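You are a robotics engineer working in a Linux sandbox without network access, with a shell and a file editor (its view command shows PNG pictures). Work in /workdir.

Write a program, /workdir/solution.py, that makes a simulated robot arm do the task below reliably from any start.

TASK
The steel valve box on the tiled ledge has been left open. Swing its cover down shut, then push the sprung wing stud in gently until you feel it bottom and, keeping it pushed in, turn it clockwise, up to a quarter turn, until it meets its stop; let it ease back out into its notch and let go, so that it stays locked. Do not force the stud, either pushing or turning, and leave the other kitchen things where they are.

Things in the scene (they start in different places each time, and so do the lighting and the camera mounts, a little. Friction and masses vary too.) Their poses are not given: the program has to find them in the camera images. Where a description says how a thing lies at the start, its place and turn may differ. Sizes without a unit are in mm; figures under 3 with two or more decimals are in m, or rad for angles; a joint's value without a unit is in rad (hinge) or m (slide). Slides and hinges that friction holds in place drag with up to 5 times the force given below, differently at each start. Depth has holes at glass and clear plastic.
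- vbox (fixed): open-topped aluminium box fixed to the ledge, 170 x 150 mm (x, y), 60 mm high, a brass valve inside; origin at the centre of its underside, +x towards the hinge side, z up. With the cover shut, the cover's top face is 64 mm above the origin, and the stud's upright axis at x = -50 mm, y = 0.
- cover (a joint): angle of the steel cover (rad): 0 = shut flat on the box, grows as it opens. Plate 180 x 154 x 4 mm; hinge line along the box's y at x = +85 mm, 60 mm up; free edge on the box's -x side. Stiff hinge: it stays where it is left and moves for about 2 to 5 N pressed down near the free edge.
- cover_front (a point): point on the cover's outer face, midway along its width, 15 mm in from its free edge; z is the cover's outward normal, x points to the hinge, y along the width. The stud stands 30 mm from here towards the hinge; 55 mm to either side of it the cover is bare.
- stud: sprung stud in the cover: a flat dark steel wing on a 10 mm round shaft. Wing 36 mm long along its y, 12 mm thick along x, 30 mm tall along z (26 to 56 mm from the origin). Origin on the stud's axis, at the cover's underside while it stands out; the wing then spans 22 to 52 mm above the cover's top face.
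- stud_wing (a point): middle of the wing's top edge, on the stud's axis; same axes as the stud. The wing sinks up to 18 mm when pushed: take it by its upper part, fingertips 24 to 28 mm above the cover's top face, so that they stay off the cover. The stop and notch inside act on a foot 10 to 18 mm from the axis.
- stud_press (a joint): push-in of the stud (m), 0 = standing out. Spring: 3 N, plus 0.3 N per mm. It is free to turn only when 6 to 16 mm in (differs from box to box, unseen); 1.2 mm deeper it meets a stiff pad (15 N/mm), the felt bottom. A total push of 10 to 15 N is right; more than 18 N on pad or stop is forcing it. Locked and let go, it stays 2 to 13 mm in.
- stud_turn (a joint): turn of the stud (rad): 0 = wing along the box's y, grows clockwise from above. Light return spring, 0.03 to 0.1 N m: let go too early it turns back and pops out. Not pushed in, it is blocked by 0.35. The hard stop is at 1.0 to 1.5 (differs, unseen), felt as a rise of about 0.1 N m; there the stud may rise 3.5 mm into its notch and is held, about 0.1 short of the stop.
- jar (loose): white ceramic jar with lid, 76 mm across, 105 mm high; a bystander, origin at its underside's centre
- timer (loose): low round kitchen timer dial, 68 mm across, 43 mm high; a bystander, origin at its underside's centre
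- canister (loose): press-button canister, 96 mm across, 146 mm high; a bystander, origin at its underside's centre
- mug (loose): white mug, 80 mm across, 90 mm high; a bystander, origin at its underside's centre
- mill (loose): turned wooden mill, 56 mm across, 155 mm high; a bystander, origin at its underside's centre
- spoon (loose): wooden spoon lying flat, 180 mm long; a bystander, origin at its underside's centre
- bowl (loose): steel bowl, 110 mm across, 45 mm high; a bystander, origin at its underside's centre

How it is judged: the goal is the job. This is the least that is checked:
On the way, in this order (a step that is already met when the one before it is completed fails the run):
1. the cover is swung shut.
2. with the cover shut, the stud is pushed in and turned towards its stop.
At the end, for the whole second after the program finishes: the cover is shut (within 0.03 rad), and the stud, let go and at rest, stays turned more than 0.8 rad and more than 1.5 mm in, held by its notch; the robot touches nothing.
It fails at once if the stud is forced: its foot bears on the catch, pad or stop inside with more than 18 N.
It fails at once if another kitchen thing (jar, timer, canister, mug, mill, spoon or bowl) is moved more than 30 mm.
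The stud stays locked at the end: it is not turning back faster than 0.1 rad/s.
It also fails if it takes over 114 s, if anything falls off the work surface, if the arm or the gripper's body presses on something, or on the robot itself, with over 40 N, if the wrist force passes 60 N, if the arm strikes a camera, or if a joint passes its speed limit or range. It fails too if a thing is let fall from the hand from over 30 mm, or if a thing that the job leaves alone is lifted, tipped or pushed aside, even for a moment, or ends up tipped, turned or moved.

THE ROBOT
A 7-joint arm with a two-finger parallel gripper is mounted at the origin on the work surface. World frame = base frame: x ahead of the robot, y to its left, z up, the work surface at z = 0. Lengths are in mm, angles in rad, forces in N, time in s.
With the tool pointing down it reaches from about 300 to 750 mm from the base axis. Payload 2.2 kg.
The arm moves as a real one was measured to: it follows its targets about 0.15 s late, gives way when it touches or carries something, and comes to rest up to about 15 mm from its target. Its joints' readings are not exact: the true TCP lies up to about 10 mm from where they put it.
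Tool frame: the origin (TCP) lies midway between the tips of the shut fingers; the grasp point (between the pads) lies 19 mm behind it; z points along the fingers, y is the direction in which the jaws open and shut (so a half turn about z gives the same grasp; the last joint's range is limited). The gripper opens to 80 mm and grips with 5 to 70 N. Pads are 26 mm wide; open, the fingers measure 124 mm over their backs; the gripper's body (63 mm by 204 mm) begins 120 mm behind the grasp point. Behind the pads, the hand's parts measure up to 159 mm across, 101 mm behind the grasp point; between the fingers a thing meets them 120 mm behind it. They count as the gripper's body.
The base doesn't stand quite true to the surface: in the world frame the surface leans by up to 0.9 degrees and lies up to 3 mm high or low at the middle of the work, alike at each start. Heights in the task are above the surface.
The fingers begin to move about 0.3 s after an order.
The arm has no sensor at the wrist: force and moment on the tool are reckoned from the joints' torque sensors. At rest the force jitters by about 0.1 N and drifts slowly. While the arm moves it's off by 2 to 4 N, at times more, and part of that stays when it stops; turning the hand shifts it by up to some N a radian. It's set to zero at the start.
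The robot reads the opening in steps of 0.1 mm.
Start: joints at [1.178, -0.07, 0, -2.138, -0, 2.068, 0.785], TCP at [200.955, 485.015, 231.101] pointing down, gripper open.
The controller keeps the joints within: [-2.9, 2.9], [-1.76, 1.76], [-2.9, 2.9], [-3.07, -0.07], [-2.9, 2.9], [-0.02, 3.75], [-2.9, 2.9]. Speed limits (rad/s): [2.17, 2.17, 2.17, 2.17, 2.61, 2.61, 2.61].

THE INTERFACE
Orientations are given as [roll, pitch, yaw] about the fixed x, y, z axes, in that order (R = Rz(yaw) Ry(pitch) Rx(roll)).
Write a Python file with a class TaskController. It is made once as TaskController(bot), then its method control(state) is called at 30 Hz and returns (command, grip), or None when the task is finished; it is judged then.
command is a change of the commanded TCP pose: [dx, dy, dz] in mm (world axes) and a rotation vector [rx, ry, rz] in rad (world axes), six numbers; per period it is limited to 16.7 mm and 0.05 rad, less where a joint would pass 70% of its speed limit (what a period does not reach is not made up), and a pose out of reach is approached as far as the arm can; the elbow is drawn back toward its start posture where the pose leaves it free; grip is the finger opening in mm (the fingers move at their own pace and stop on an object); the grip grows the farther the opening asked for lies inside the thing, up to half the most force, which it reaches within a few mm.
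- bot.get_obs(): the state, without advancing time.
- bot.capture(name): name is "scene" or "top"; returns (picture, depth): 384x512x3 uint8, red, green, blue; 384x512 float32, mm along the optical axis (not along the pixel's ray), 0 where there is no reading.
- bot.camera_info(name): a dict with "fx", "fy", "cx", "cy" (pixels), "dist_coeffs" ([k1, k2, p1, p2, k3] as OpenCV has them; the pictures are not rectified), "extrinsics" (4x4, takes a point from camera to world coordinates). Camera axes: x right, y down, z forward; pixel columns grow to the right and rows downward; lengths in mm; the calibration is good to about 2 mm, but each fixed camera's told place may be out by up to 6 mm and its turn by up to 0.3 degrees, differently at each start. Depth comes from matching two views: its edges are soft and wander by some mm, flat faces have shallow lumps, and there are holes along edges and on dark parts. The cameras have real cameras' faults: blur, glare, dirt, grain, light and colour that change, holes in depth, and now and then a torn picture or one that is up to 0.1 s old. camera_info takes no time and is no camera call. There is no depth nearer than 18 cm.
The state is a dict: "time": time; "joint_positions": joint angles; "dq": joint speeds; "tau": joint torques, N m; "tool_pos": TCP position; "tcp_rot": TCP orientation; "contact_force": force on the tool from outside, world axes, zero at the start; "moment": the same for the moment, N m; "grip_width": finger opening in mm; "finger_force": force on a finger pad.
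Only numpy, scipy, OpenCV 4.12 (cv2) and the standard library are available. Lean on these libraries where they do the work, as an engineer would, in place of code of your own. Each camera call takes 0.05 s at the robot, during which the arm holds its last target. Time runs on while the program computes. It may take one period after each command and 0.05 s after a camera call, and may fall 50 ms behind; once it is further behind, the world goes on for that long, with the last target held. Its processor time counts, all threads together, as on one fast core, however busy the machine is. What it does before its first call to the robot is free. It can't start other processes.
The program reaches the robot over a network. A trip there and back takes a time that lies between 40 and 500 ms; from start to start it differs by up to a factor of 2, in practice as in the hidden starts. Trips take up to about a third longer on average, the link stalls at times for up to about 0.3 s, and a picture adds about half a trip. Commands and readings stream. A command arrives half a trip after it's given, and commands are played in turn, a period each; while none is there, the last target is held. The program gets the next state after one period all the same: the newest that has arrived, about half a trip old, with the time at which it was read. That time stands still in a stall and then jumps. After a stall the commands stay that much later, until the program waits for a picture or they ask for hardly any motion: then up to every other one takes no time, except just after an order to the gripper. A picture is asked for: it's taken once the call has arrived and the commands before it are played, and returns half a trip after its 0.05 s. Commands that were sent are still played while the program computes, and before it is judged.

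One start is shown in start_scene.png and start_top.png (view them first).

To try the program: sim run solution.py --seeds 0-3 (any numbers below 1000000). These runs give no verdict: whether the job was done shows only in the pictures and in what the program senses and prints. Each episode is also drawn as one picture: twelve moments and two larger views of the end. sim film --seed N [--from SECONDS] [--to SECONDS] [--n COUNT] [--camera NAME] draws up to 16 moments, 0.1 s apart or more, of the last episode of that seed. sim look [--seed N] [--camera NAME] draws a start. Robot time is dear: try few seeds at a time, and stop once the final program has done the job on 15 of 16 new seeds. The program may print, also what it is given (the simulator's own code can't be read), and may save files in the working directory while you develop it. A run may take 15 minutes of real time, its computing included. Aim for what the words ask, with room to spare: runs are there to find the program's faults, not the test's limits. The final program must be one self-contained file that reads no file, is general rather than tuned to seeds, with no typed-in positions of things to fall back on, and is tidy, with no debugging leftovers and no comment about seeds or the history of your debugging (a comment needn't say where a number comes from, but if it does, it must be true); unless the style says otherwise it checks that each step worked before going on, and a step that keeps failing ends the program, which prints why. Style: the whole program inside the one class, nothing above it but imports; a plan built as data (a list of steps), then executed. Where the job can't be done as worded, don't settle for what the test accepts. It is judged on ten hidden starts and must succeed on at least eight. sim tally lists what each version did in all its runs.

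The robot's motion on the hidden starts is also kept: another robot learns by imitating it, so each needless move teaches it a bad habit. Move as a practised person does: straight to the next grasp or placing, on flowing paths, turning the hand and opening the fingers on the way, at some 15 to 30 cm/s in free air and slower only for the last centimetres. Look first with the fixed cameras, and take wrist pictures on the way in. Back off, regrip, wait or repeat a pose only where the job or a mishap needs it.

View /workdir/start_scene.png

View /workdir/start_top.png

```bash
cd /workdir; ls -la; sim --help; sim run --help; sim film --help; sim look --help; nproc; python3 -c "import numpy, scipy, cv2; print(numpy.__version__, scipy.__version__, cv2.__version__)"
```

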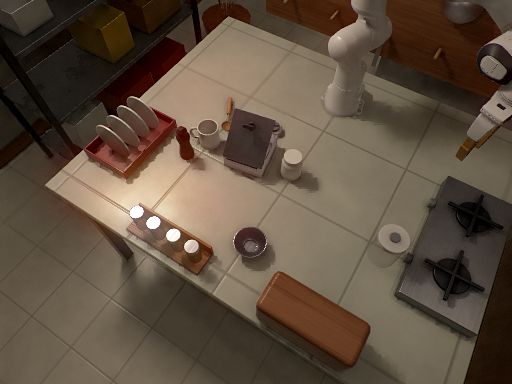

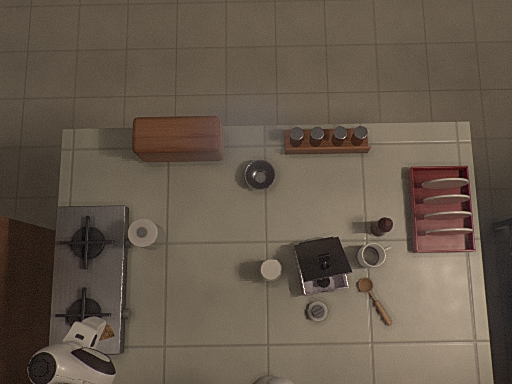

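```text
total 576
drwxr-xr-x  3 agent agent   4096 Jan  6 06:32 .
drwxr-xr-x 23 root  root    4096 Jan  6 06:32 ..
drwxr-xr-x  2 agent agent   4096 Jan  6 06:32 pics
-rw-r--r--  1 agent agent 285828 Jan  1  1970 start_scene.png
-rw-r--r--  1 agent agent 290770 Jan  1  1970 start_top.png
usage: sim [-h] {run,look,film,tally} ...

positional arguments:
  {run,look,film,tally}

options:
  -h, --help            show this help message and exit
usage: sim run [-h] [--seeds SEEDS] [--film] program

positional arguments:
  program

options:
  -h, --help     show this help message and exit
  --seeds SEEDS
  --film
usage: sim film [-h] [--seed SEED] [--from START] [--to STOP] [--n N]
                [--camera CAMERA]

options:
  -h, --help       show this help message and exit
  --seed SEED
  --from START
  --to STOP
  --n N
  --camera CAMERA
usage: sim look [-h] [--seed SEED] [--camera CAMERA]

options:
  -h, --help       show this help message and exit
  --seed SEED
  --camera CAMERA
4
2.3.5 1.16.1 4.12.0
```

```bash
cd /workdir; mkdir -p data dev; cat > dev/cap.py <<'E'
import numpy as np, pickle, time, os
class TaskController:
    def __init__(s,bot):
        s.bot=bot; s.n=0
    def control(s,st):
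        b=s.bot
        d={'st':st}
        for c in('scene','top'):
            d[c]={'info':b.camera_info(c),'f':[b.capture(c) for i in range(3)]}
        print(st, b.get_obs()['time'])
        print(d['scene']['info'],d['top']['info'])
        i=0
        while os.path.exists(f'data/cap{i}.pkl'): i+=1
        pickle.dump(d,open(f'data/cap{i}.pkl','wb'))
        print('saved',i,os.getcwd())
        return None
E
time sim run dev/cap.py --seeds 0-3; ls data pics dev
```

```text
seed 0: ran (3.38 s)
  peaks (forces smoothed over 0.04 s; joint_speed as a share of its limit): {'wrist_N': 0.09, 'joint_speed': 0.0}
  printed:
    {'time': 0.0, 'joint_positions': array([ 1.17799629e+00, -6.70155622e-02,  6.09995787e-05, -2.13779251e+00,
           -2.40932658e-07,  2.06798203e+00,  7.85025507e-01]), 'dq': array([-1.52431332e-03, -8.18870600e-04, -1.44147981e-03, -2.52534567e-04,
            6.20030496e-04,  1.77150578e-03,  5.94235404e-05]), 'tau': array([-4.34127612e-01, -2.83305830e+01, -4.35967434e-01,  2.31517215e+01,
            5.52885063e-01,  2.48924086e+00, -1.50843456e-02]), 'tool_pos': array([200.86248642, 484.86870773, 229.57903774]), 'tcp_rot': array([3.14158829e+00, 2.79491851e-03, 1.17803175e+00]), 'contact_force': array([0., 0., 0.]), 'moment': array([-0.00146942, -0.00095048, -0.00221025]), 'finger_force': 0.0, 'grip_width': 80.514} 1.95
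    {'fx': 368.5973333333333, 'fy': 368.70933333333335, 'cx': 257.532, 'cy': 191.94266666666667, 'dist_coeffs': array([0., 0., 0., 0., 0.]), 'extrinsics': array([[-4.68739953e-01,  7.57422369e-01, -4.54526360e-01,
             1.16717088e+03],
           [ 8.83265632e-01,  4.08396356e-01, -2.30335059e-01,
             2.76777563e+02],
           [ 1.11659829e-02, -5.09434758e-01, -8.60436836e-01,
             1.18233984e+03],
           [ 0.00000000e+00,  0.00000000e+00,  0.00000000e+00,
             1.00000000e+00]])} {'fx': 484.05333333333334, 'fy': 484.05333333333334, 'cx': 268.94, 'cy': 202.91333333333333, 'dist_coeffs': array([-0.0024,  0.    ,  0.    ,  0.    ,  0.    ]), 'extrinsics': array([[-7.27241479e-03, -9.88723215e-01,  1.49577796e-01,
             3.89587743e+02],
           [-9.99964914e-01,  6.56867923e-03, -5.19832495e-03,
            -1.40322543e+01],
           [ 4.15717599e-03, -1.49610352e-01, -9.88736295e-01,
             1.69196748e+03],
           [ 0.00000000e+00,  0.00000000e+00,  0.00000000e+00,
             1.00000000e+00]])}
    saved 2 /workdir
seed 1: ran (3.65 s)
  peaks (forces smoothed over 0.04 s; joint_speed as a share of its limit): {'wrist_N': 0.09, 'joint_speed': 0.0}
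  printed:
    {'time': 0.0, 'joint_positions': array([ 1.17801262e+00, -6.70005969e-02,  3.82264667e-05, -2.13780877e+00,
            4.37198552e-06,  2.06802523e+00,  7.84993230e-01]), 'dq': array([-0.00132725, -0.0003184 ,  0.00112957,  0.00091327,  0.00078919,
            0.0007486 ,  0.0004455 ]), 'tau': array([-4.26015070e-01, -2.82702180e+01, -4.06947771e-01,  2.32235793e+01,
            6.06657451e-01,  2.51242525e+00, -1.60294993e-02]), 'tool_pos': array([200.86638433, 484.87256571, 229.56741015]), 'tcp_rot': array([-3.14159136e+00,  2.78294546e-03,  1.17805544e+00]), 'contact_force': array([0., 0., 0.]), 'moment': array([ 0.00218109, -0.00499024,  0.00147641]), 'finger_force': 0.0, 'grip_width': 80.514} 2.2333
    {'fx': 368.5973333333333, 'fy': 368.70933333333335, 'cx': 257.532, 'cy': 191.94266666666667, 'dist_coeffs': array([0., 0., 0., 0., 0.]), 'extrinsics': array([[-4.26203146e-01,  7.75076467e-01, -4.66484027e-01,
             1.16938243e+03],
           [ 9.04583579e-01,  3.70229391e-01, -2.11326161e-01,
             2.55236185e+02],
           [ 8.91216304e-03, -5.12041666e-01, -8.58914376e-01,
             1.14399876e+03],
           [ 0.00000000e+00,  0.00000000e+00,  0.00000000e+00,
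             1.00000000e+00]])} {'fx': 484.05333333333334, 'fy': 484.05333333333334, 'cx': 268.94, 'cy': 202.91333333333333, 'dist_coeffs': array([-0.0024,  0.    ,  0.    ,  0.    ,  0.    ]), 'extrinsics': array([[-1.99576217e-02, -9.87633216e-01,  1.55506671e-01,
             3.72402907e+02],
           [-9.99799224e-01,  1.99931732e-02, -1.33558707e-03,
            -3.38926410e+00],
           [-1.79000166e-03, -1.55502104e-01, -9.87833939e-01,
             1.71325471e+03],
           [ 0.00000000e+00,  0.00000000e+00,  0.00000000e+00,
             1.00000000e+00]])}
    saved 1 /workdir
seed 2: ran (3.03 s)
  peaks (forces smoothed over 0.04 s; joint_speed as a share of its limit): {'wrist_N': 0.09, 'joint_speed': 0.0}
  printed:
    {'time': 0.0, 'joint_positions': array([ 1.17803460e+00, -6.70000380e-02,  4.87290203e-05, -2.13779404e+00,
           -1.33942539e-05,  2.06803833e+00,  7.85004113e-01]), 'dq': array([ 6.63341152e-04,  2.19271410e-04,  4.82170235e-04, -1.23497685e-03,
            6.22832793e-04,  6.09942680e-05,  2.89390995e-05]), 'tau': array([ -0.43521662, -28.32562627,  -0.49716806,  23.15106308,
             0.5694227 ,   2.49333775,  -0.08037865]), 'tool_pos': array([200.85846599, 484.8869801 , 229.57508906]), 'tcp_rot': array([3.14157763e+00, 2.75567210e-03, 1.17808549e+00]), 'contact_force': array([0., 0., 0.]), 'moment': array([ 0.0005493 ,  0.00286574, -0.00156079]), 'finger_force': 0.0, 'grip_width': 80.514} 1.6417
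    {'fx': 368.5973333333333, 'fy': 368.70933333333335, 'cx': 257.532, 'cy': 191.94266666666667, 'dist_coeffs': array([0., 0., 0., 0., 0.]), 'extrinsics': array([[-4.65607391e-01,  7.58108944e-01, -4.56596744e-01,
             1.18626096e+03],
           [ 8.84968620e-01,  3.95141484e-01, -2.46361014e-01,
             2.82886620e+02],
           [-6.34817354e-03, -5.18781299e-01, -8.54883421e-01,
             1.16779745e+03],
           [ 0.00000000e+00,  0.00000000e+00,  0.00000000e+00,
             1.00000000e+00]])} {'fx': 484.05333333333334, 'fy': 484.05333333333334, 'cx': 268.94, 'cy': 202.91333333333333, 'dist_coeffs': array([-0.0024,  0.    ,  0.    ,  0.    ,  0.    ]), 'extrinsics': array([[ 1.47753309e-02, -9.88048728e-01,  1.53432069e-01,
             3.83911095e+02],
           [-9.99612144e-01, -1.82190083e-02, -2.10625321e-02,
             1.35833235e+01],
           [ 2.36061882e-02, -1.53061354e-01, -9.87934699e-01,
             1.71833370e+03],
           [ 0.00000000e+00,  0.00000000e+00,  0.00000000e+00,
             1.00000000e+00]])}
    saved 0 /workdir
seed 3: ran (3.87 s)
  peaks (forces smoothed over 0.04 s; joint_speed as a share of its limit): {'wrist_N': 0.09, 'joint_speed': 0.0}
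  printed:
    {'time': 0.0, 'joint_positions': array([ 1.17801876e+00, -6.70029762e-02,  3.24190888e-05, -2.13779589e+00,
            2.63499272e-05,  2.06801662e+00,  7.85009262e-01]), 'dq': array([-4.00871167e-05,  4.85236179e-04, -5.91361566e-04, -9.21213294e-04,
           -3.00524665e-05, -1.09425462e-03, -1.46798221e-04]), 'tau': array([-3.73930397e-01, -2.82998483e+01, -4.65652149e-01,  2.30959346e+01,
            5.67853322e-01,  2.52837511e+00, -3.43106295e-03]), 'tool_pos': array([200.86261327, 484.87739619, 229.57387944]), 'tcp_rot': array([-3.14157173e+00,  2.77629491e-03,  1.17802927e+00]), 'contact_force': array([0., 0., 0.]), 'moment': array([-0.00145161, -0.002018  , -0.00308588]), 'finger_force': 0.0, 'grip_width': 80.514} 2.4417
    {'fx': 368.5973333333333, 'fy': 368.70933333333335, 'cx': 257.532, 'cy': 191.94266666666667, 'dist_coeffs': array([0., 0., 0., 0., 0.]), 'extrinsics': array([[-4.56241958e-01,  7.63457063e-01, -4.57139573e-01,
             1.18550461e+03],
           [ 8.89854967e-01,  3.90748874e-01, -2.35528034e-01,
             2.67450233e+02],
           [-1.18876806e-03, -5.14245691e-01, -8.57642091e-01,
             1.16913532e+03],
           [ 0.00000000e+00,  0.00000000e+00,  0.00000000e+00,
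             1.00000000e+00]])} {'fx': 484.05333333333334, 'fy': 484.05333333333334, 'cx': 268.94, 'cy': 202.91333333333333, 'dist_coeffs': array([-0.0024,  0.    ,  0.    ,  0.    ,  0.    ]), 'extrinsics': array([[ 2.31643067e-02, -9.91165911e-01,  1.30589248e-01,
             3.96953547e+02],
           [-9.99731657e-01, -2.29433640e-02,  3.19636171e-03,
            -3.21213623e+00],
           [-1.71968130e-04, -1.30628246e-01, -9.91431405e-01,
             1.71910216e+03],
           [ 0.00000000e+00,  0.00000000e+00,  0.00000000e+00,
             1.00000000e+00]])}
    saved 3 /workdir
4 run
data:
cap0.pkl
cap1.pkl
cap2.pkl
cap3.pkl

dev:
cap.py

pics:

real	0m7.163s
user	0m0.020s
sys	0m0.010s
```

```bash
cd /workdir; cat > dev/lib.py <<'E'
import numpy as np, pickle, cv2
def cloud(depth,info):
    v,u=np.mgrid[:depth.shape[0],:depth.shape[1]]
    x=(u-info['cx'])/info['fx']; y=(v-info['cy'])/info['fy']
    P=np.stack([x*depth,y*depth,depth],-1)
    T=info['extrinsics']
    return P@T[:3,:3].T+T[:3,3]
def proj(P,info):
    T=info['extrinsics']; Q=(np.asarray(P,float)-T[:3,3])@T[:3,:3]
    return np.stack([Q[...,0]/Q[...,2]*info['fx']+info['cx'],Q[...,1]/Q[...,2]*info['fy']+info['cy']],-1)
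E
cat > dev/v1.py <<'E'
from lib import *
rows=[]
for i in range(4):
    d=pickle.load(open(f'../data/cap{i}.pkl','rb'))
    r=[]
    for c in('scene','top'):
        im,dp=d[c]['f'][0]; P=cloud(dp,d[c]['info'])
        z=cv2.applyColorMap(np.clip((P[...,2]+20)/250*255,0,255).astype(np.uint8),cv2.COLORMAP_TURBO); z[dp==0]=0
        r+= [im[...,::-1],z]
    rows.append(np.hstack(r))
cv2.imwrite('../pics/a.png',np.vstack(rows))
E
cd dev; python3 v1.py; python3 -c "import matplotlib" ; ls ../pics
```

View /workdir/pics/a.png

```text
a.png
Traceback (most recent call last):
  File "<string>", line 1, in <module>
    import matplotlib
ModuleNotFoundError: No module named 'matplotlib'
```

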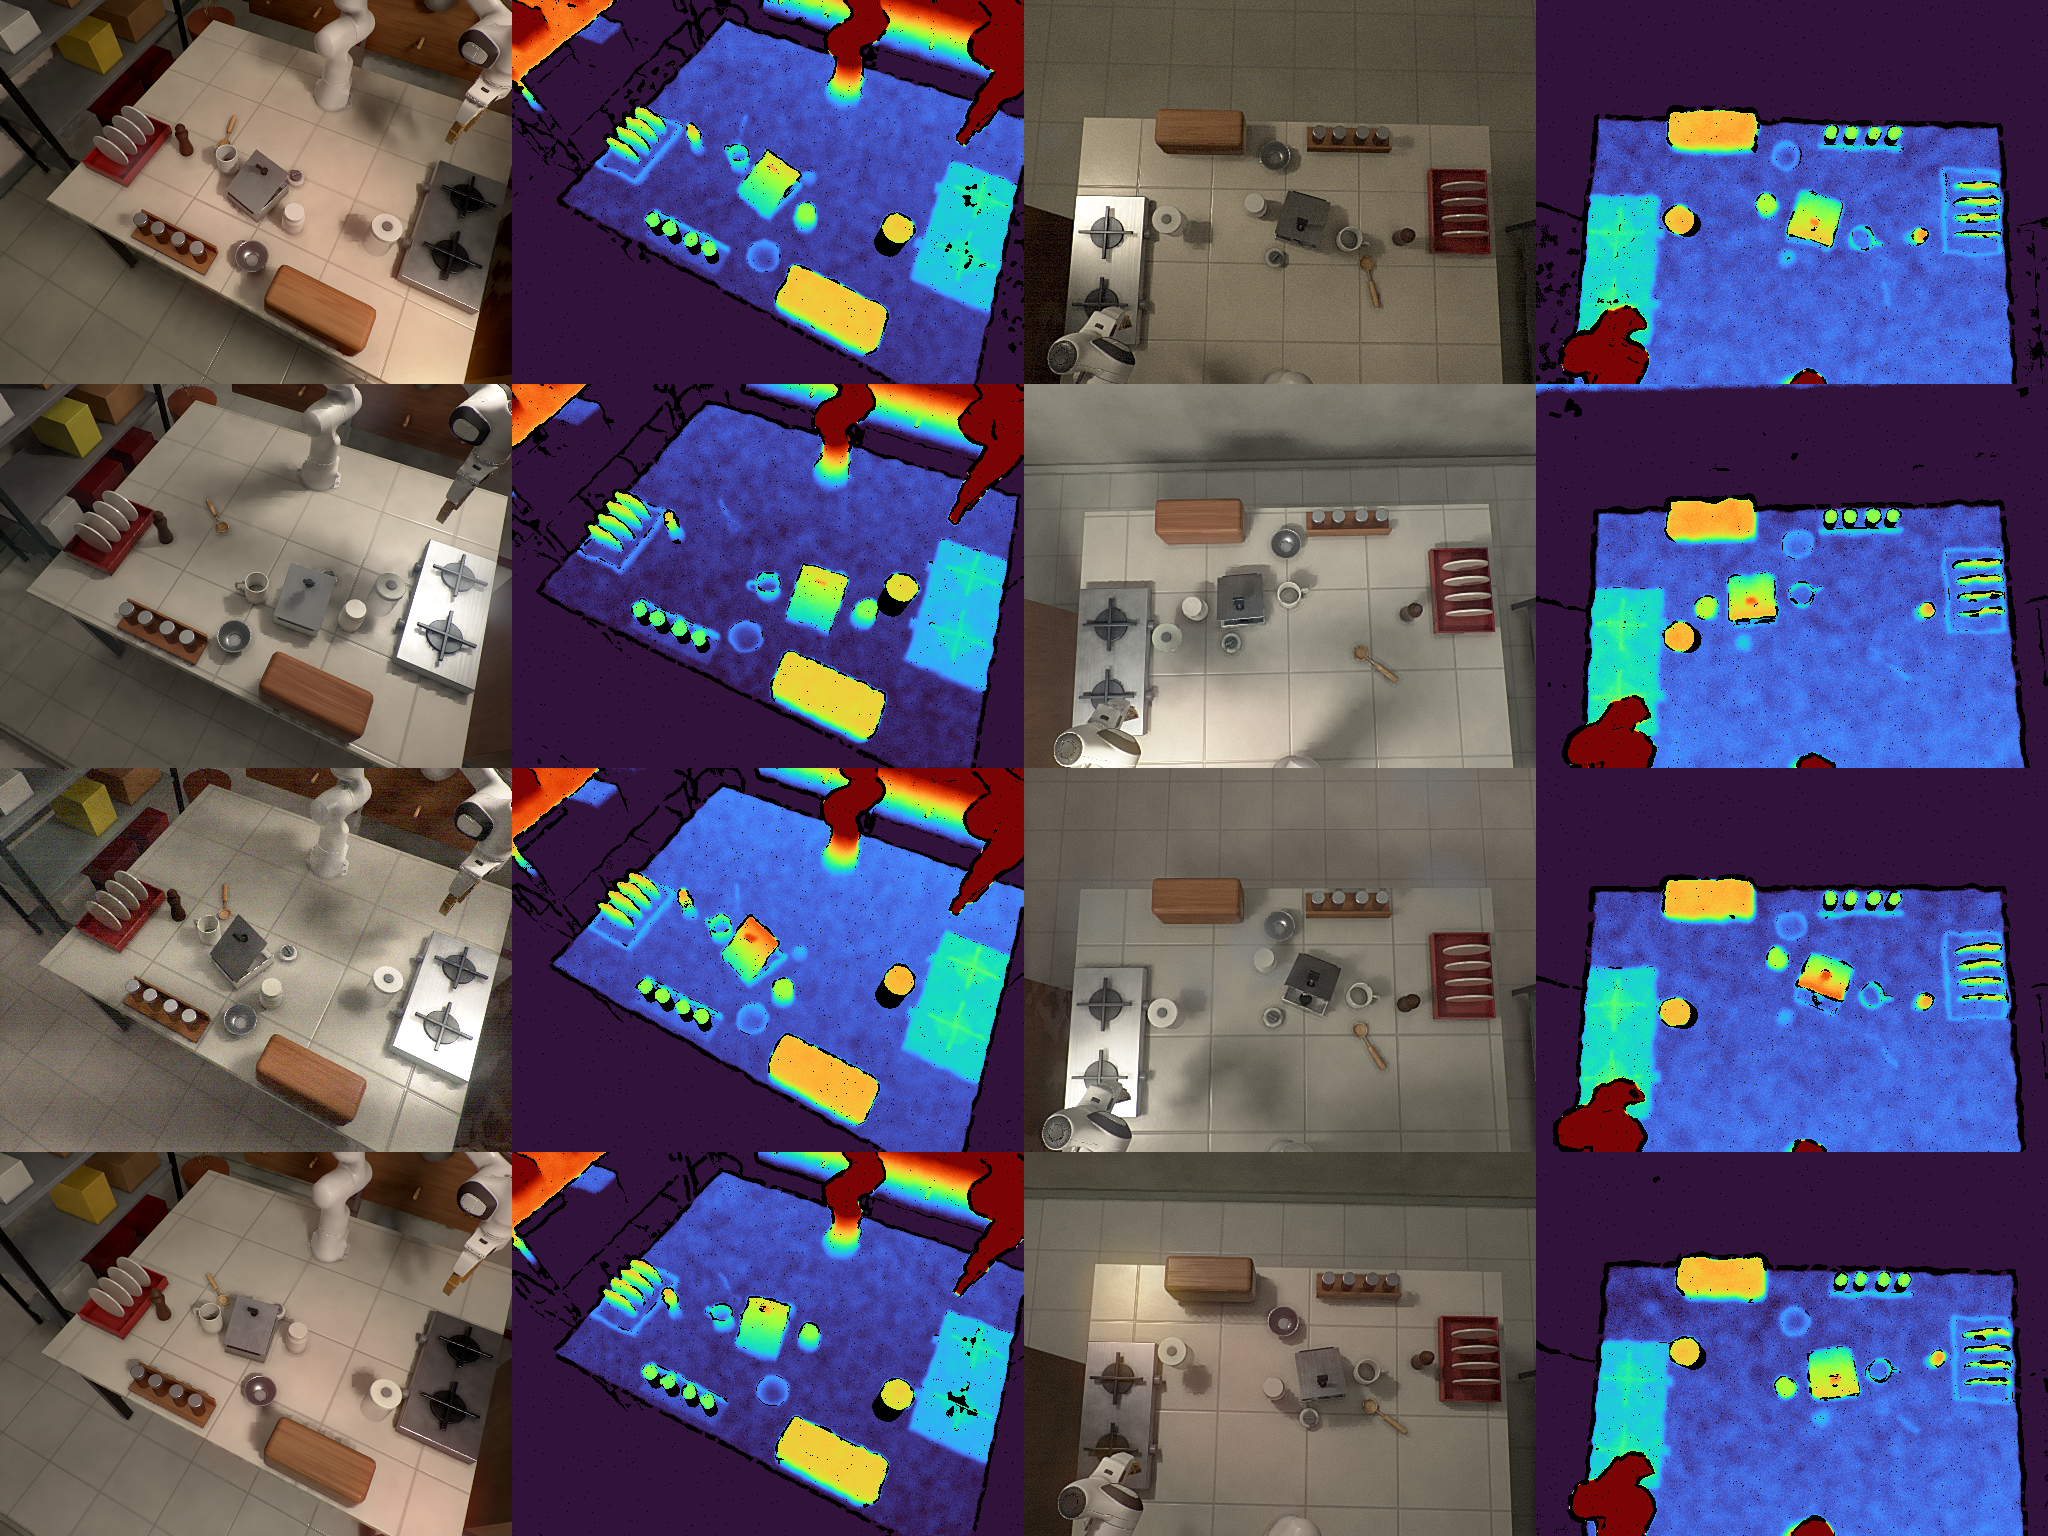

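```bash
cd /workdir/dev; cat > v2.py <<'E'
from lib import *
C=[[(262,182),(284,220)],[(305,215),(216,215)],[(240,182),(288,212)],[(252,175),(297,222)]]
rows=[]
for i in range(4):
    d=pickle.load(open(f'../data/cap{i}.pkl','rb'))
    r=[]
    for k,c in enumerate(('scene','top')):
        im,dp=d[c]['f'][0]; P=cloud(dp,d[c]['info'])
        z=cv2.applyColorMap(np.clip((P[...,2]+20)/250*255,0,255).astype(np.uint8),cv2.COLORMAP_TURBO); z[dp==0]=0
        u,v=C[i][k]
        im=np.clip(255*(im/255.)**.7,0,255).astype(np.uint8)
        r+= [cv2.resize(a[v-45:v+45,u-45:u+45],None,fx=5,fy=5,interpolation=cv2.INTER_NEAREST) for a in(im[...,::-1],z)]
    rows.append(np.hstack(r))
cv2.imwrite('../pics/a.png',np.vstack(rows))
E
python3 v2.py; cd ..; sim look --seed 5; sim look --seed 5 --camera wrist; sim film --seed 0 --n 2; ls pics
```

View /workdir/pics/a.png

```text
picture: /workdir/pics/look_1.png
picture: /workdir/pics/part_0_0.png
a.png
look_1.png
part_0_0.png
refused: cameras: scene, top
```

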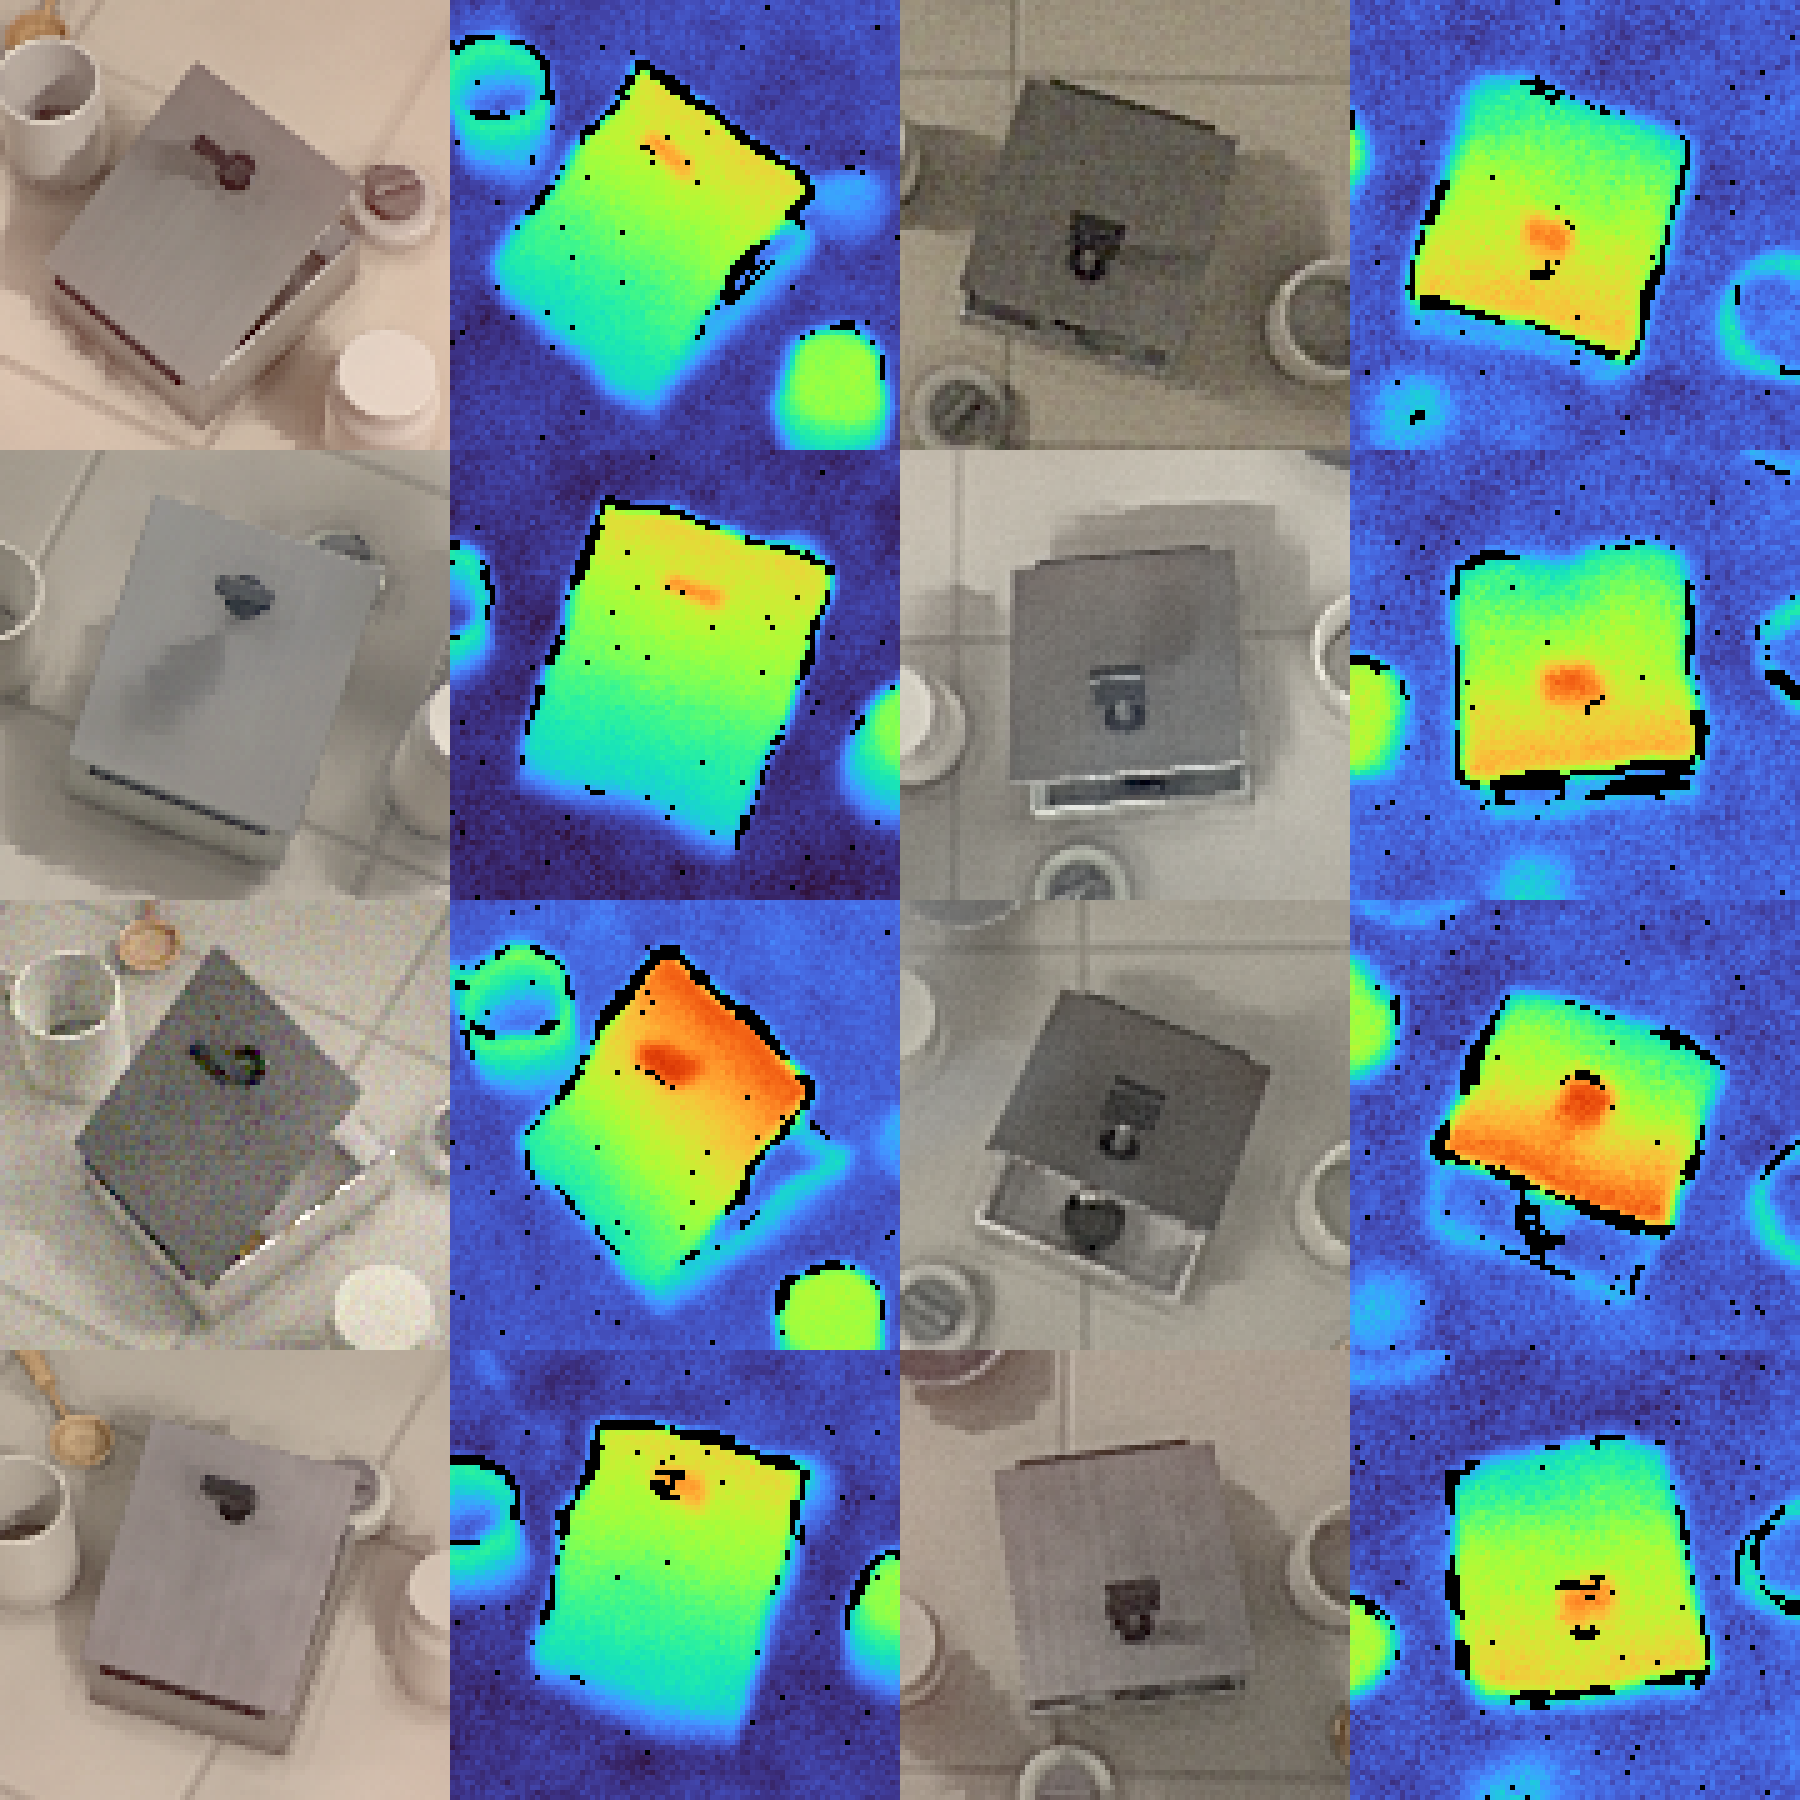

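```bash
cd /workdir/dev; cat > per.py <<'E'
import numpy as np, cv2
from scipy import ndimage, optimize
from scipy.spatial.transform import Rotation as Rot
class Per:
    @staticmethod
    def cloud(depth, cam):
        v, u = np.indices(depth.shape)
        rays = np.dstack([(u - cam["cx"]) / cam["fx"], (v - cam["cy"]) / cam["fy"], np.ones(depth.shape)])
        T = cam["extrinsics"]
        return (rays * depth[..., None]) @ T[:3, :3].T + T[:3, 3]
    @staticmethod
    def project(points, cam):
        T = cam["extrinsics"]
        q = (points - T[:3, 3]) @ T[:3, :3]
        return q[..., :2] / q[..., 2:] * [cam["fx"], cam["fy"]] + [cam["cx"], cam["cy"]]
    @staticmethod
    def fit_plane(pts, bands, start=None):
        A = np.c_[pts[:, :2], np.ones(len(pts))]
        c = np.linalg.lstsq(A, pts[:, 2], rcond=None)[0] if start is None else start
        for band in bands:
            near = np.abs(A @ c - pts[:, 2]) < band
            c = np.linalg.lstsq(A[near], pts[near, 2], rcond=None)[0]
        return c
    def view(self, rgb, depth, cam):
        P = self.cloud(depth, cam)
        reach = np.hypot(P[..., 0], P[..., 1])
        ok = (depth > 0) & (P[..., 0] > 150) & (reach < 900)
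        c = self.fit_plane(P[ok][::5], (25, 12, 7), np.zeros(3))
        n = np.array([-c[0], -c[1], 1.0]); n /= np.linalg.norm(n)
        R = Rot.align_vectors([n], [[0, 0, 1.0]])[0].as_matrix()
        S = np.eye(4); S[:3, :3] = R; S[2, 3] = c[2]
        lev = dict(cam, extrinsics=np.linalg.inv(S) @ cam["extrinsics"])
        return dict(rgb=rgb, P=(P - S[:3, 3]) @ R, ok=ok, cam=lev, S=S, c=c)
    @staticmethod
    def cover_pts(pose, local):
        """local: (s from the hinge, y, height above the outer face)"""
        x, y, yaw, a = pose[:4]
        s, w, h = np.asarray(local, float).T
        bx = 85 - s * np.cos(a) + (h + 4) * np.sin(a)
        bz = 60 + s * np.sin(a) + (h + 4) * np.cos(a)
        return np.stack([x + bx * np.cos(yaw) - w * np.sin(yaw), y + bx * np.sin(yaw) + w * np.cos(yaw), bz], -1)
    @staticmethod
    def cover_local(pose, pts):
        x, y, yaw, a = pose[:4]
        dx, dy = pts[..., 0] - x, pts[..., 1] - y
        bx = dx * np.cos(yaw) + dy * np.sin(yaw) - 85
        w = -dx * np.sin(yaw) + dy * np.cos(yaw)
        bz = pts[..., 2] - 60
        return np.stack([-bx * np.cos(a) + bz * np.sin(a), w, bx * np.sin(a) + bz * np.cos(a) - 4], -1)
    def coarse(self, v):
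        P = v["P"]
        high = v["ok"] & (P[..., 2] > 55) & (P[..., 2] < 260)
        high = ndimage.binary_closing(high) & v["ok"] | high
        core = ndimage.binary_erosion(ndimage.binary_closing(high, iterations=2), iterations=6)
        lab, n = ndimage.label(core)
        allp = P[high]
        best = None
        for k in range(1, n + 1):
            pts = P[(lab == k) & high]
            if len(pts) < 100: continue
            try: c = self.fit_plane(pts, (15, 8, 5))
            except Exception: continue
            a = np.arctan(np.hypot(c[0], c[1])); yaw = np.arctan2(-c[1], -c[0])
            if a < 0.12: continue
            m = pts.mean(0)
            pose = np.array([m[0], m[1], yaw, a])
            z = c @ [m[0], m[1], 1]
            s = (z - 60 - 4 * np.cos(a)) / np.sin(a)
            pose[:2] += m[:2] - self.cover_pts(pose, [s, 0, 0])[:2]
            L = self.cover_local(pose, allp)
            on = (np.abs(L[:, 2]) < 6) & (L[:, 0] > 30) & (L[:, 0] < 180) & (np.abs(L[:, 1]) < 100)
            if on.sum() < 100: continue
            lo, hi = np.percentile(L[on, 1], [3, 97])
            pose[:2] += (lo + hi) / 2 * np.array([-np.sin(yaw), np.cos(yaw)])
            g = np.stack(np.meshgrid(np.linspace(15, 165, 12), np.linspace(-62, 62, 10), [0]), -1).reshape(-1, 3)
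            uv = np.rint(self.project(self.cover_pts(pose, g), v["cam"])).astype(int).clip(0, [511, 383])
            score = np.mean(np.abs(self.cover_local(pose, P[uv[:, 1], uv[:, 0]])[:, 2]) < 7) - abs(hi - lo - 145) / 150
            if best is None or score > best[0]: best = (score, pose, hi - lo)
        return best
    def refine(self, v, pose):
        img = cv2.GaussianBlur(np.log(v["rgb"].astype(np.float32) + 12), (0, 0), 0.6)
        cam = v["cam"]
        s, w = np.linspace(10, 170, 20), np.linspace(-68, 68, 18)
        rim = np.array([(a, b, 0) for b in (-77, 77) for a in s] + [(a, b, 0) for a in (0, 180) for b in w], float)
        out = np.array([(0, b, 0) for b in (-1, 1) for a in s] + [(a, 0, 0) for a in (-1, 1) for b in w], float)
        edge = np.repeat(np.arange(4), [20, 20, 18, 18])
        along = out[:, [1, 0, 2]]
        eye = self.cover_local(pose, cam["extrinsics"][:3, 3])
        rim[((eye - rim) * out).sum(1) > 0, 2] = -2
        L = self.cover_local(pose, v["P"])
        on = v["ok"] & (np.abs(L[..., 2]) < 9) & (np.abs(L[..., 0] - 90) < 72) & (np.abs(L[..., 1]) < 60) & (np.hypot(L[..., 0] - 125, L[..., 1]) > 35)
        face = v["P"][on][::3]
        q = np.r_[pose, 0.0]
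        for reach in (4, 2.5, 1.5):
            uv = self.project(self.cover_pts(q, rim), cam)
            t = self.project(self.cover_pts(q, rim + along), cam) - uv
            nrm = t[:, ::-1] * [1, -1] / np.linalg.norm(t, axis=1, keepdims=True)
            off = np.arange(-reach - .5, reach + .51, .25)
            xy = (uv[:, None] + off[:, None] * nrm[:, None]).astype(np.float32)
            prof = cv2.remap(img, xy[..., 0], xy[..., 1], cv2.INTER_CUBIC)
            g = np.linalg.norm(ndimage.uniform_filter1d(prof[:, 4:] - prof[:, :-4], 3, axis=0), axis=2)
            k = g.argmax(1)
            hit = off[2:-2][k]
            wt = np.minimum(g.max(1) / 0.15, 1) * (k > 0) * (k < g.shape[1] - 1) * np.where(edge == 2, 0.3, 1)
            tgt = uv + hit[:, None] * nrm
            def res(q):
                e = ((self.project(self.cover_pts(q, rim), cam) - tgt) * nrm).sum(1) * wt / 0.4
                d = (self.cover_local(q, face)[:, 2] - q[4]) / 2.5 * np.sqrt(25 / len(face))
                return np.r_[e, d, q[4] / 2]
            r = optimize.least_squares(res, q, loss="cauchy", x_scale=[1, 1, .01, .01, 1], xtol=1e-4, ftol=1e-4)
            q = r.x
        good = np.mean((np.abs(r.fun[:len(rim)]) < 1.5) & (wt > 0.2))
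        return q, good
E
cat > v3.py <<'E'
from lib import *
from per import *
import time,glob,sys
np.set_printoptions(precision=3,suppress=True,linewidth=150)
p=Per(); tiles=[]
for fn in sorted(glob.glob('../data/cap*.pkl')):
    d=pickle.load(open(fn,'rb'))
    for c in('scene','top'):
      for j,(im,dp) in enumerate(d[c]['f']):
        t=time.time()
        v=p.view(im,dp,d[c]['info']); b=p.coarse(v); q,g=p.refine(v,b[1])
        print(fn[-9:],c[:3],v['c']*[1000,1000,1],'%.2f %.0f'%(b[0],b[2]),b[1],q,'%.2f'%g,'%.2fs'%(time.time()-t))
        if j: continue
        ce=p.project(p.cover_pts(q,[90,0,0]),v['cam']).astype(int)-40
        a=cv2.resize(np.clip(255*(im/255.)**.7,0,255).astype(np.uint8)[ce[1]:ce[1]+80,ce[0]:ce[0]+80,::-1],None,fx=6,fy=6,interpolation=cv2.INTER_CUBIC)
        for poly in([(0,-77,0),(0,77,0),(180,77,0),(180,-77,0)],[(135,-18,52),(135,18,52),(135,18,22),(135,-18,22)],[(135+13*np.cos(t),13*np.sin(t),0) for t in np.arange(0,6.28,.3)]):
            uv=(p.project(p.cover_pts(q,poly),v['cam'])-ce+.5)*6-.5
            cv2.polylines(a,[np.rint(uv).astype(np.int32)],True,(0,255,0),1)
        tiles.append(a)
cv2.imwrite('../pics/a.png',np.vstack([np.hstack(tiles[i:i+4]) for i in range(0,len(tiles),4)]))
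E
python3 v3.py
```

View /workdir/pics/a.png

```text
/cap0.pkl sce [-13.747   1.487   4.037] 0.86 131 [572.481 -47.391  -0.217   0.441] [573.278 -47.486  -0.262   0.443  -0.486] 0.91 0.06s
/cap0.pkl sce [-13.461   1.44    4.003] 0.85 133 [569.477 -48.45   -0.271   0.448] [573.604 -47.231  -0.265   0.452  -1.769] 0.93 0.05s
/cap0.pkl sce [-13.994   1.646   4.211] 0.84 132 [570.291 -47.944  -0.272   0.448] [573.45  -47.356  -0.265   0.448  -1.085] 0.91 0.04s
/cap0.pkl top [-9.987 -2.456 11.552] 0.71 128 [589.232 -58.523  -0.25    0.42 ] [584.013 -55.133  -0.268   0.419   2.016] 0.87 0.04s
/cap0.pkl top [-9.953 -2.568 11.619] 0.79 131 [584.14  -56.881  -0.205   0.438] [583.186 -55.157  -0.263   0.426   1.413] 0.92 0.04s
/cap0.pkl top [-10.797  -2.578  12.163] 0.70 132 [586.537 -55.354  -0.201   0.43 ] [583.548 -55.442  -0.268   0.423   0.868] 0.91 0.04s
/cap1.pkl sce [-13.316  -0.453  -1.784] 0.86 133 [596.908 165.936   0.068   0.473] [594.994 164.101   0.088   0.471   0.68 ] 0.97 0.05s
/cap1.pkl sce [-13.01   -0.771  -1.88 ] 0.87 133 [593.753 165.394   0.078   0.482] [594.874 164.129   0.09    0.471   0.132] 0.97 0.04s
/cap1.pkl sce [-12.861  -0.568  -2.001] 0.85 133 [595.579 166.956   0.102   0.476] [594.989 164.129   0.089   0.468   0.599] 0.97 0.04s
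/cap1.pkl top [-15.916   1.235  16.839] 0.69 132 [592.547 175.461   0.18    0.457] [591.099 173.056   0.067   0.442   1.657] 0.91 0.04s
/cap1.pkl top [-15.839   0.723  16.838] 0.73 134 [593.231 176.728   0.205   0.459] [591.401 173.189   0.066   0.44    2.168] 0.88 0.05s
/cap1.pkl top [-15.488   0.698  16.517] 0.75 132 [595.275 174.294   0.134   0.442] [592.487 173.407   0.064   0.429   1.714] 0.89 0.04s
/cap2.pkl sce [-18.777   0.148  15.867] 0.85 133 [579.698 -80.274  -0.392   0.712] [582.606 -82.27   -0.388   0.711  -1.759] 0.93 0.04s
/cap2.pkl sce [-19.181  -0.301  16.088] 0.86 135 [578.111 -80.143  -0.383   0.722] [582.602 -82.058  -0.39    0.714  -2.218] 0.93 0.04s
/cap2.pkl sce [-19.991  -0.634  16.619] 0.84 135 [580.685 -82.241  -0.38    0.705] [582.809 -82.111  -0.388   0.711  -1.471] 0.91 0.04s
/cap2.pkl top [-14.476  -2.787  13.3  ] 0.70 131 [591.7   -84.063  -0.421   0.687] [594.711 -83.827  -0.397   0.696  -2.513] 0.96 0.04s
/cap2.pkl top [-13.6    -2.848  13.225] 0.70 128 [588.129 -83.291  -0.421   0.715] [593.644 -83.564  -0.393   0.707  -2.592] 0.92 0.04s
/cap2.pkl top [-14.175  -2.499  13.621] 0.72 133 [588.32  -84.081  -0.454   0.708] [593.839 -83.571  -0.398   0.706  -3.12 ] 0.93 0.05s
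/cap3.pkl sce [-12.829  -5.672   1.058] 0.83 135 [544.244 -88.371   0.147   0.424] [546.836 -87.698   0.151   0.422  -0.724] 0.86 0.05s
/cap3.pkl sce [-12.887  -5.354   1.093] 0.86 134 [542.889 -87.486   0.128   0.438] [547.035 -87.356   0.144   0.432  -0.77 ] 0.86 0.05s
/cap3.pkl sce [-11.791  -5.439   0.391] 0.85 136 [542.495 -88.426   0.147   0.441] [547.102 -87.65    0.151   0.427  -0.77 ] 0.86 0.05s
/cap3.pkl top [-14.836  -6.79   11.279] 0.67 136 [562.412 -89.98    0.068   0.383] [551.082 -90.479   0.149   0.391   2.801] 0.95 0.04s
/cap3.pkl top [-15.126  -8.116  11.46 ] 0.68 136 [561.249 -86.507   0.215   0.377] [551.468 -90.344   0.15    0.385   2.747] 0.93 0.04s
/cap3.pkl top [-14.633  -7.452  11.439] 0.63 136 [556.621 -86.466   0.192   0.402] [550.62  -90.582   0.153   0.399   1.963] 0.93 0.04s
```

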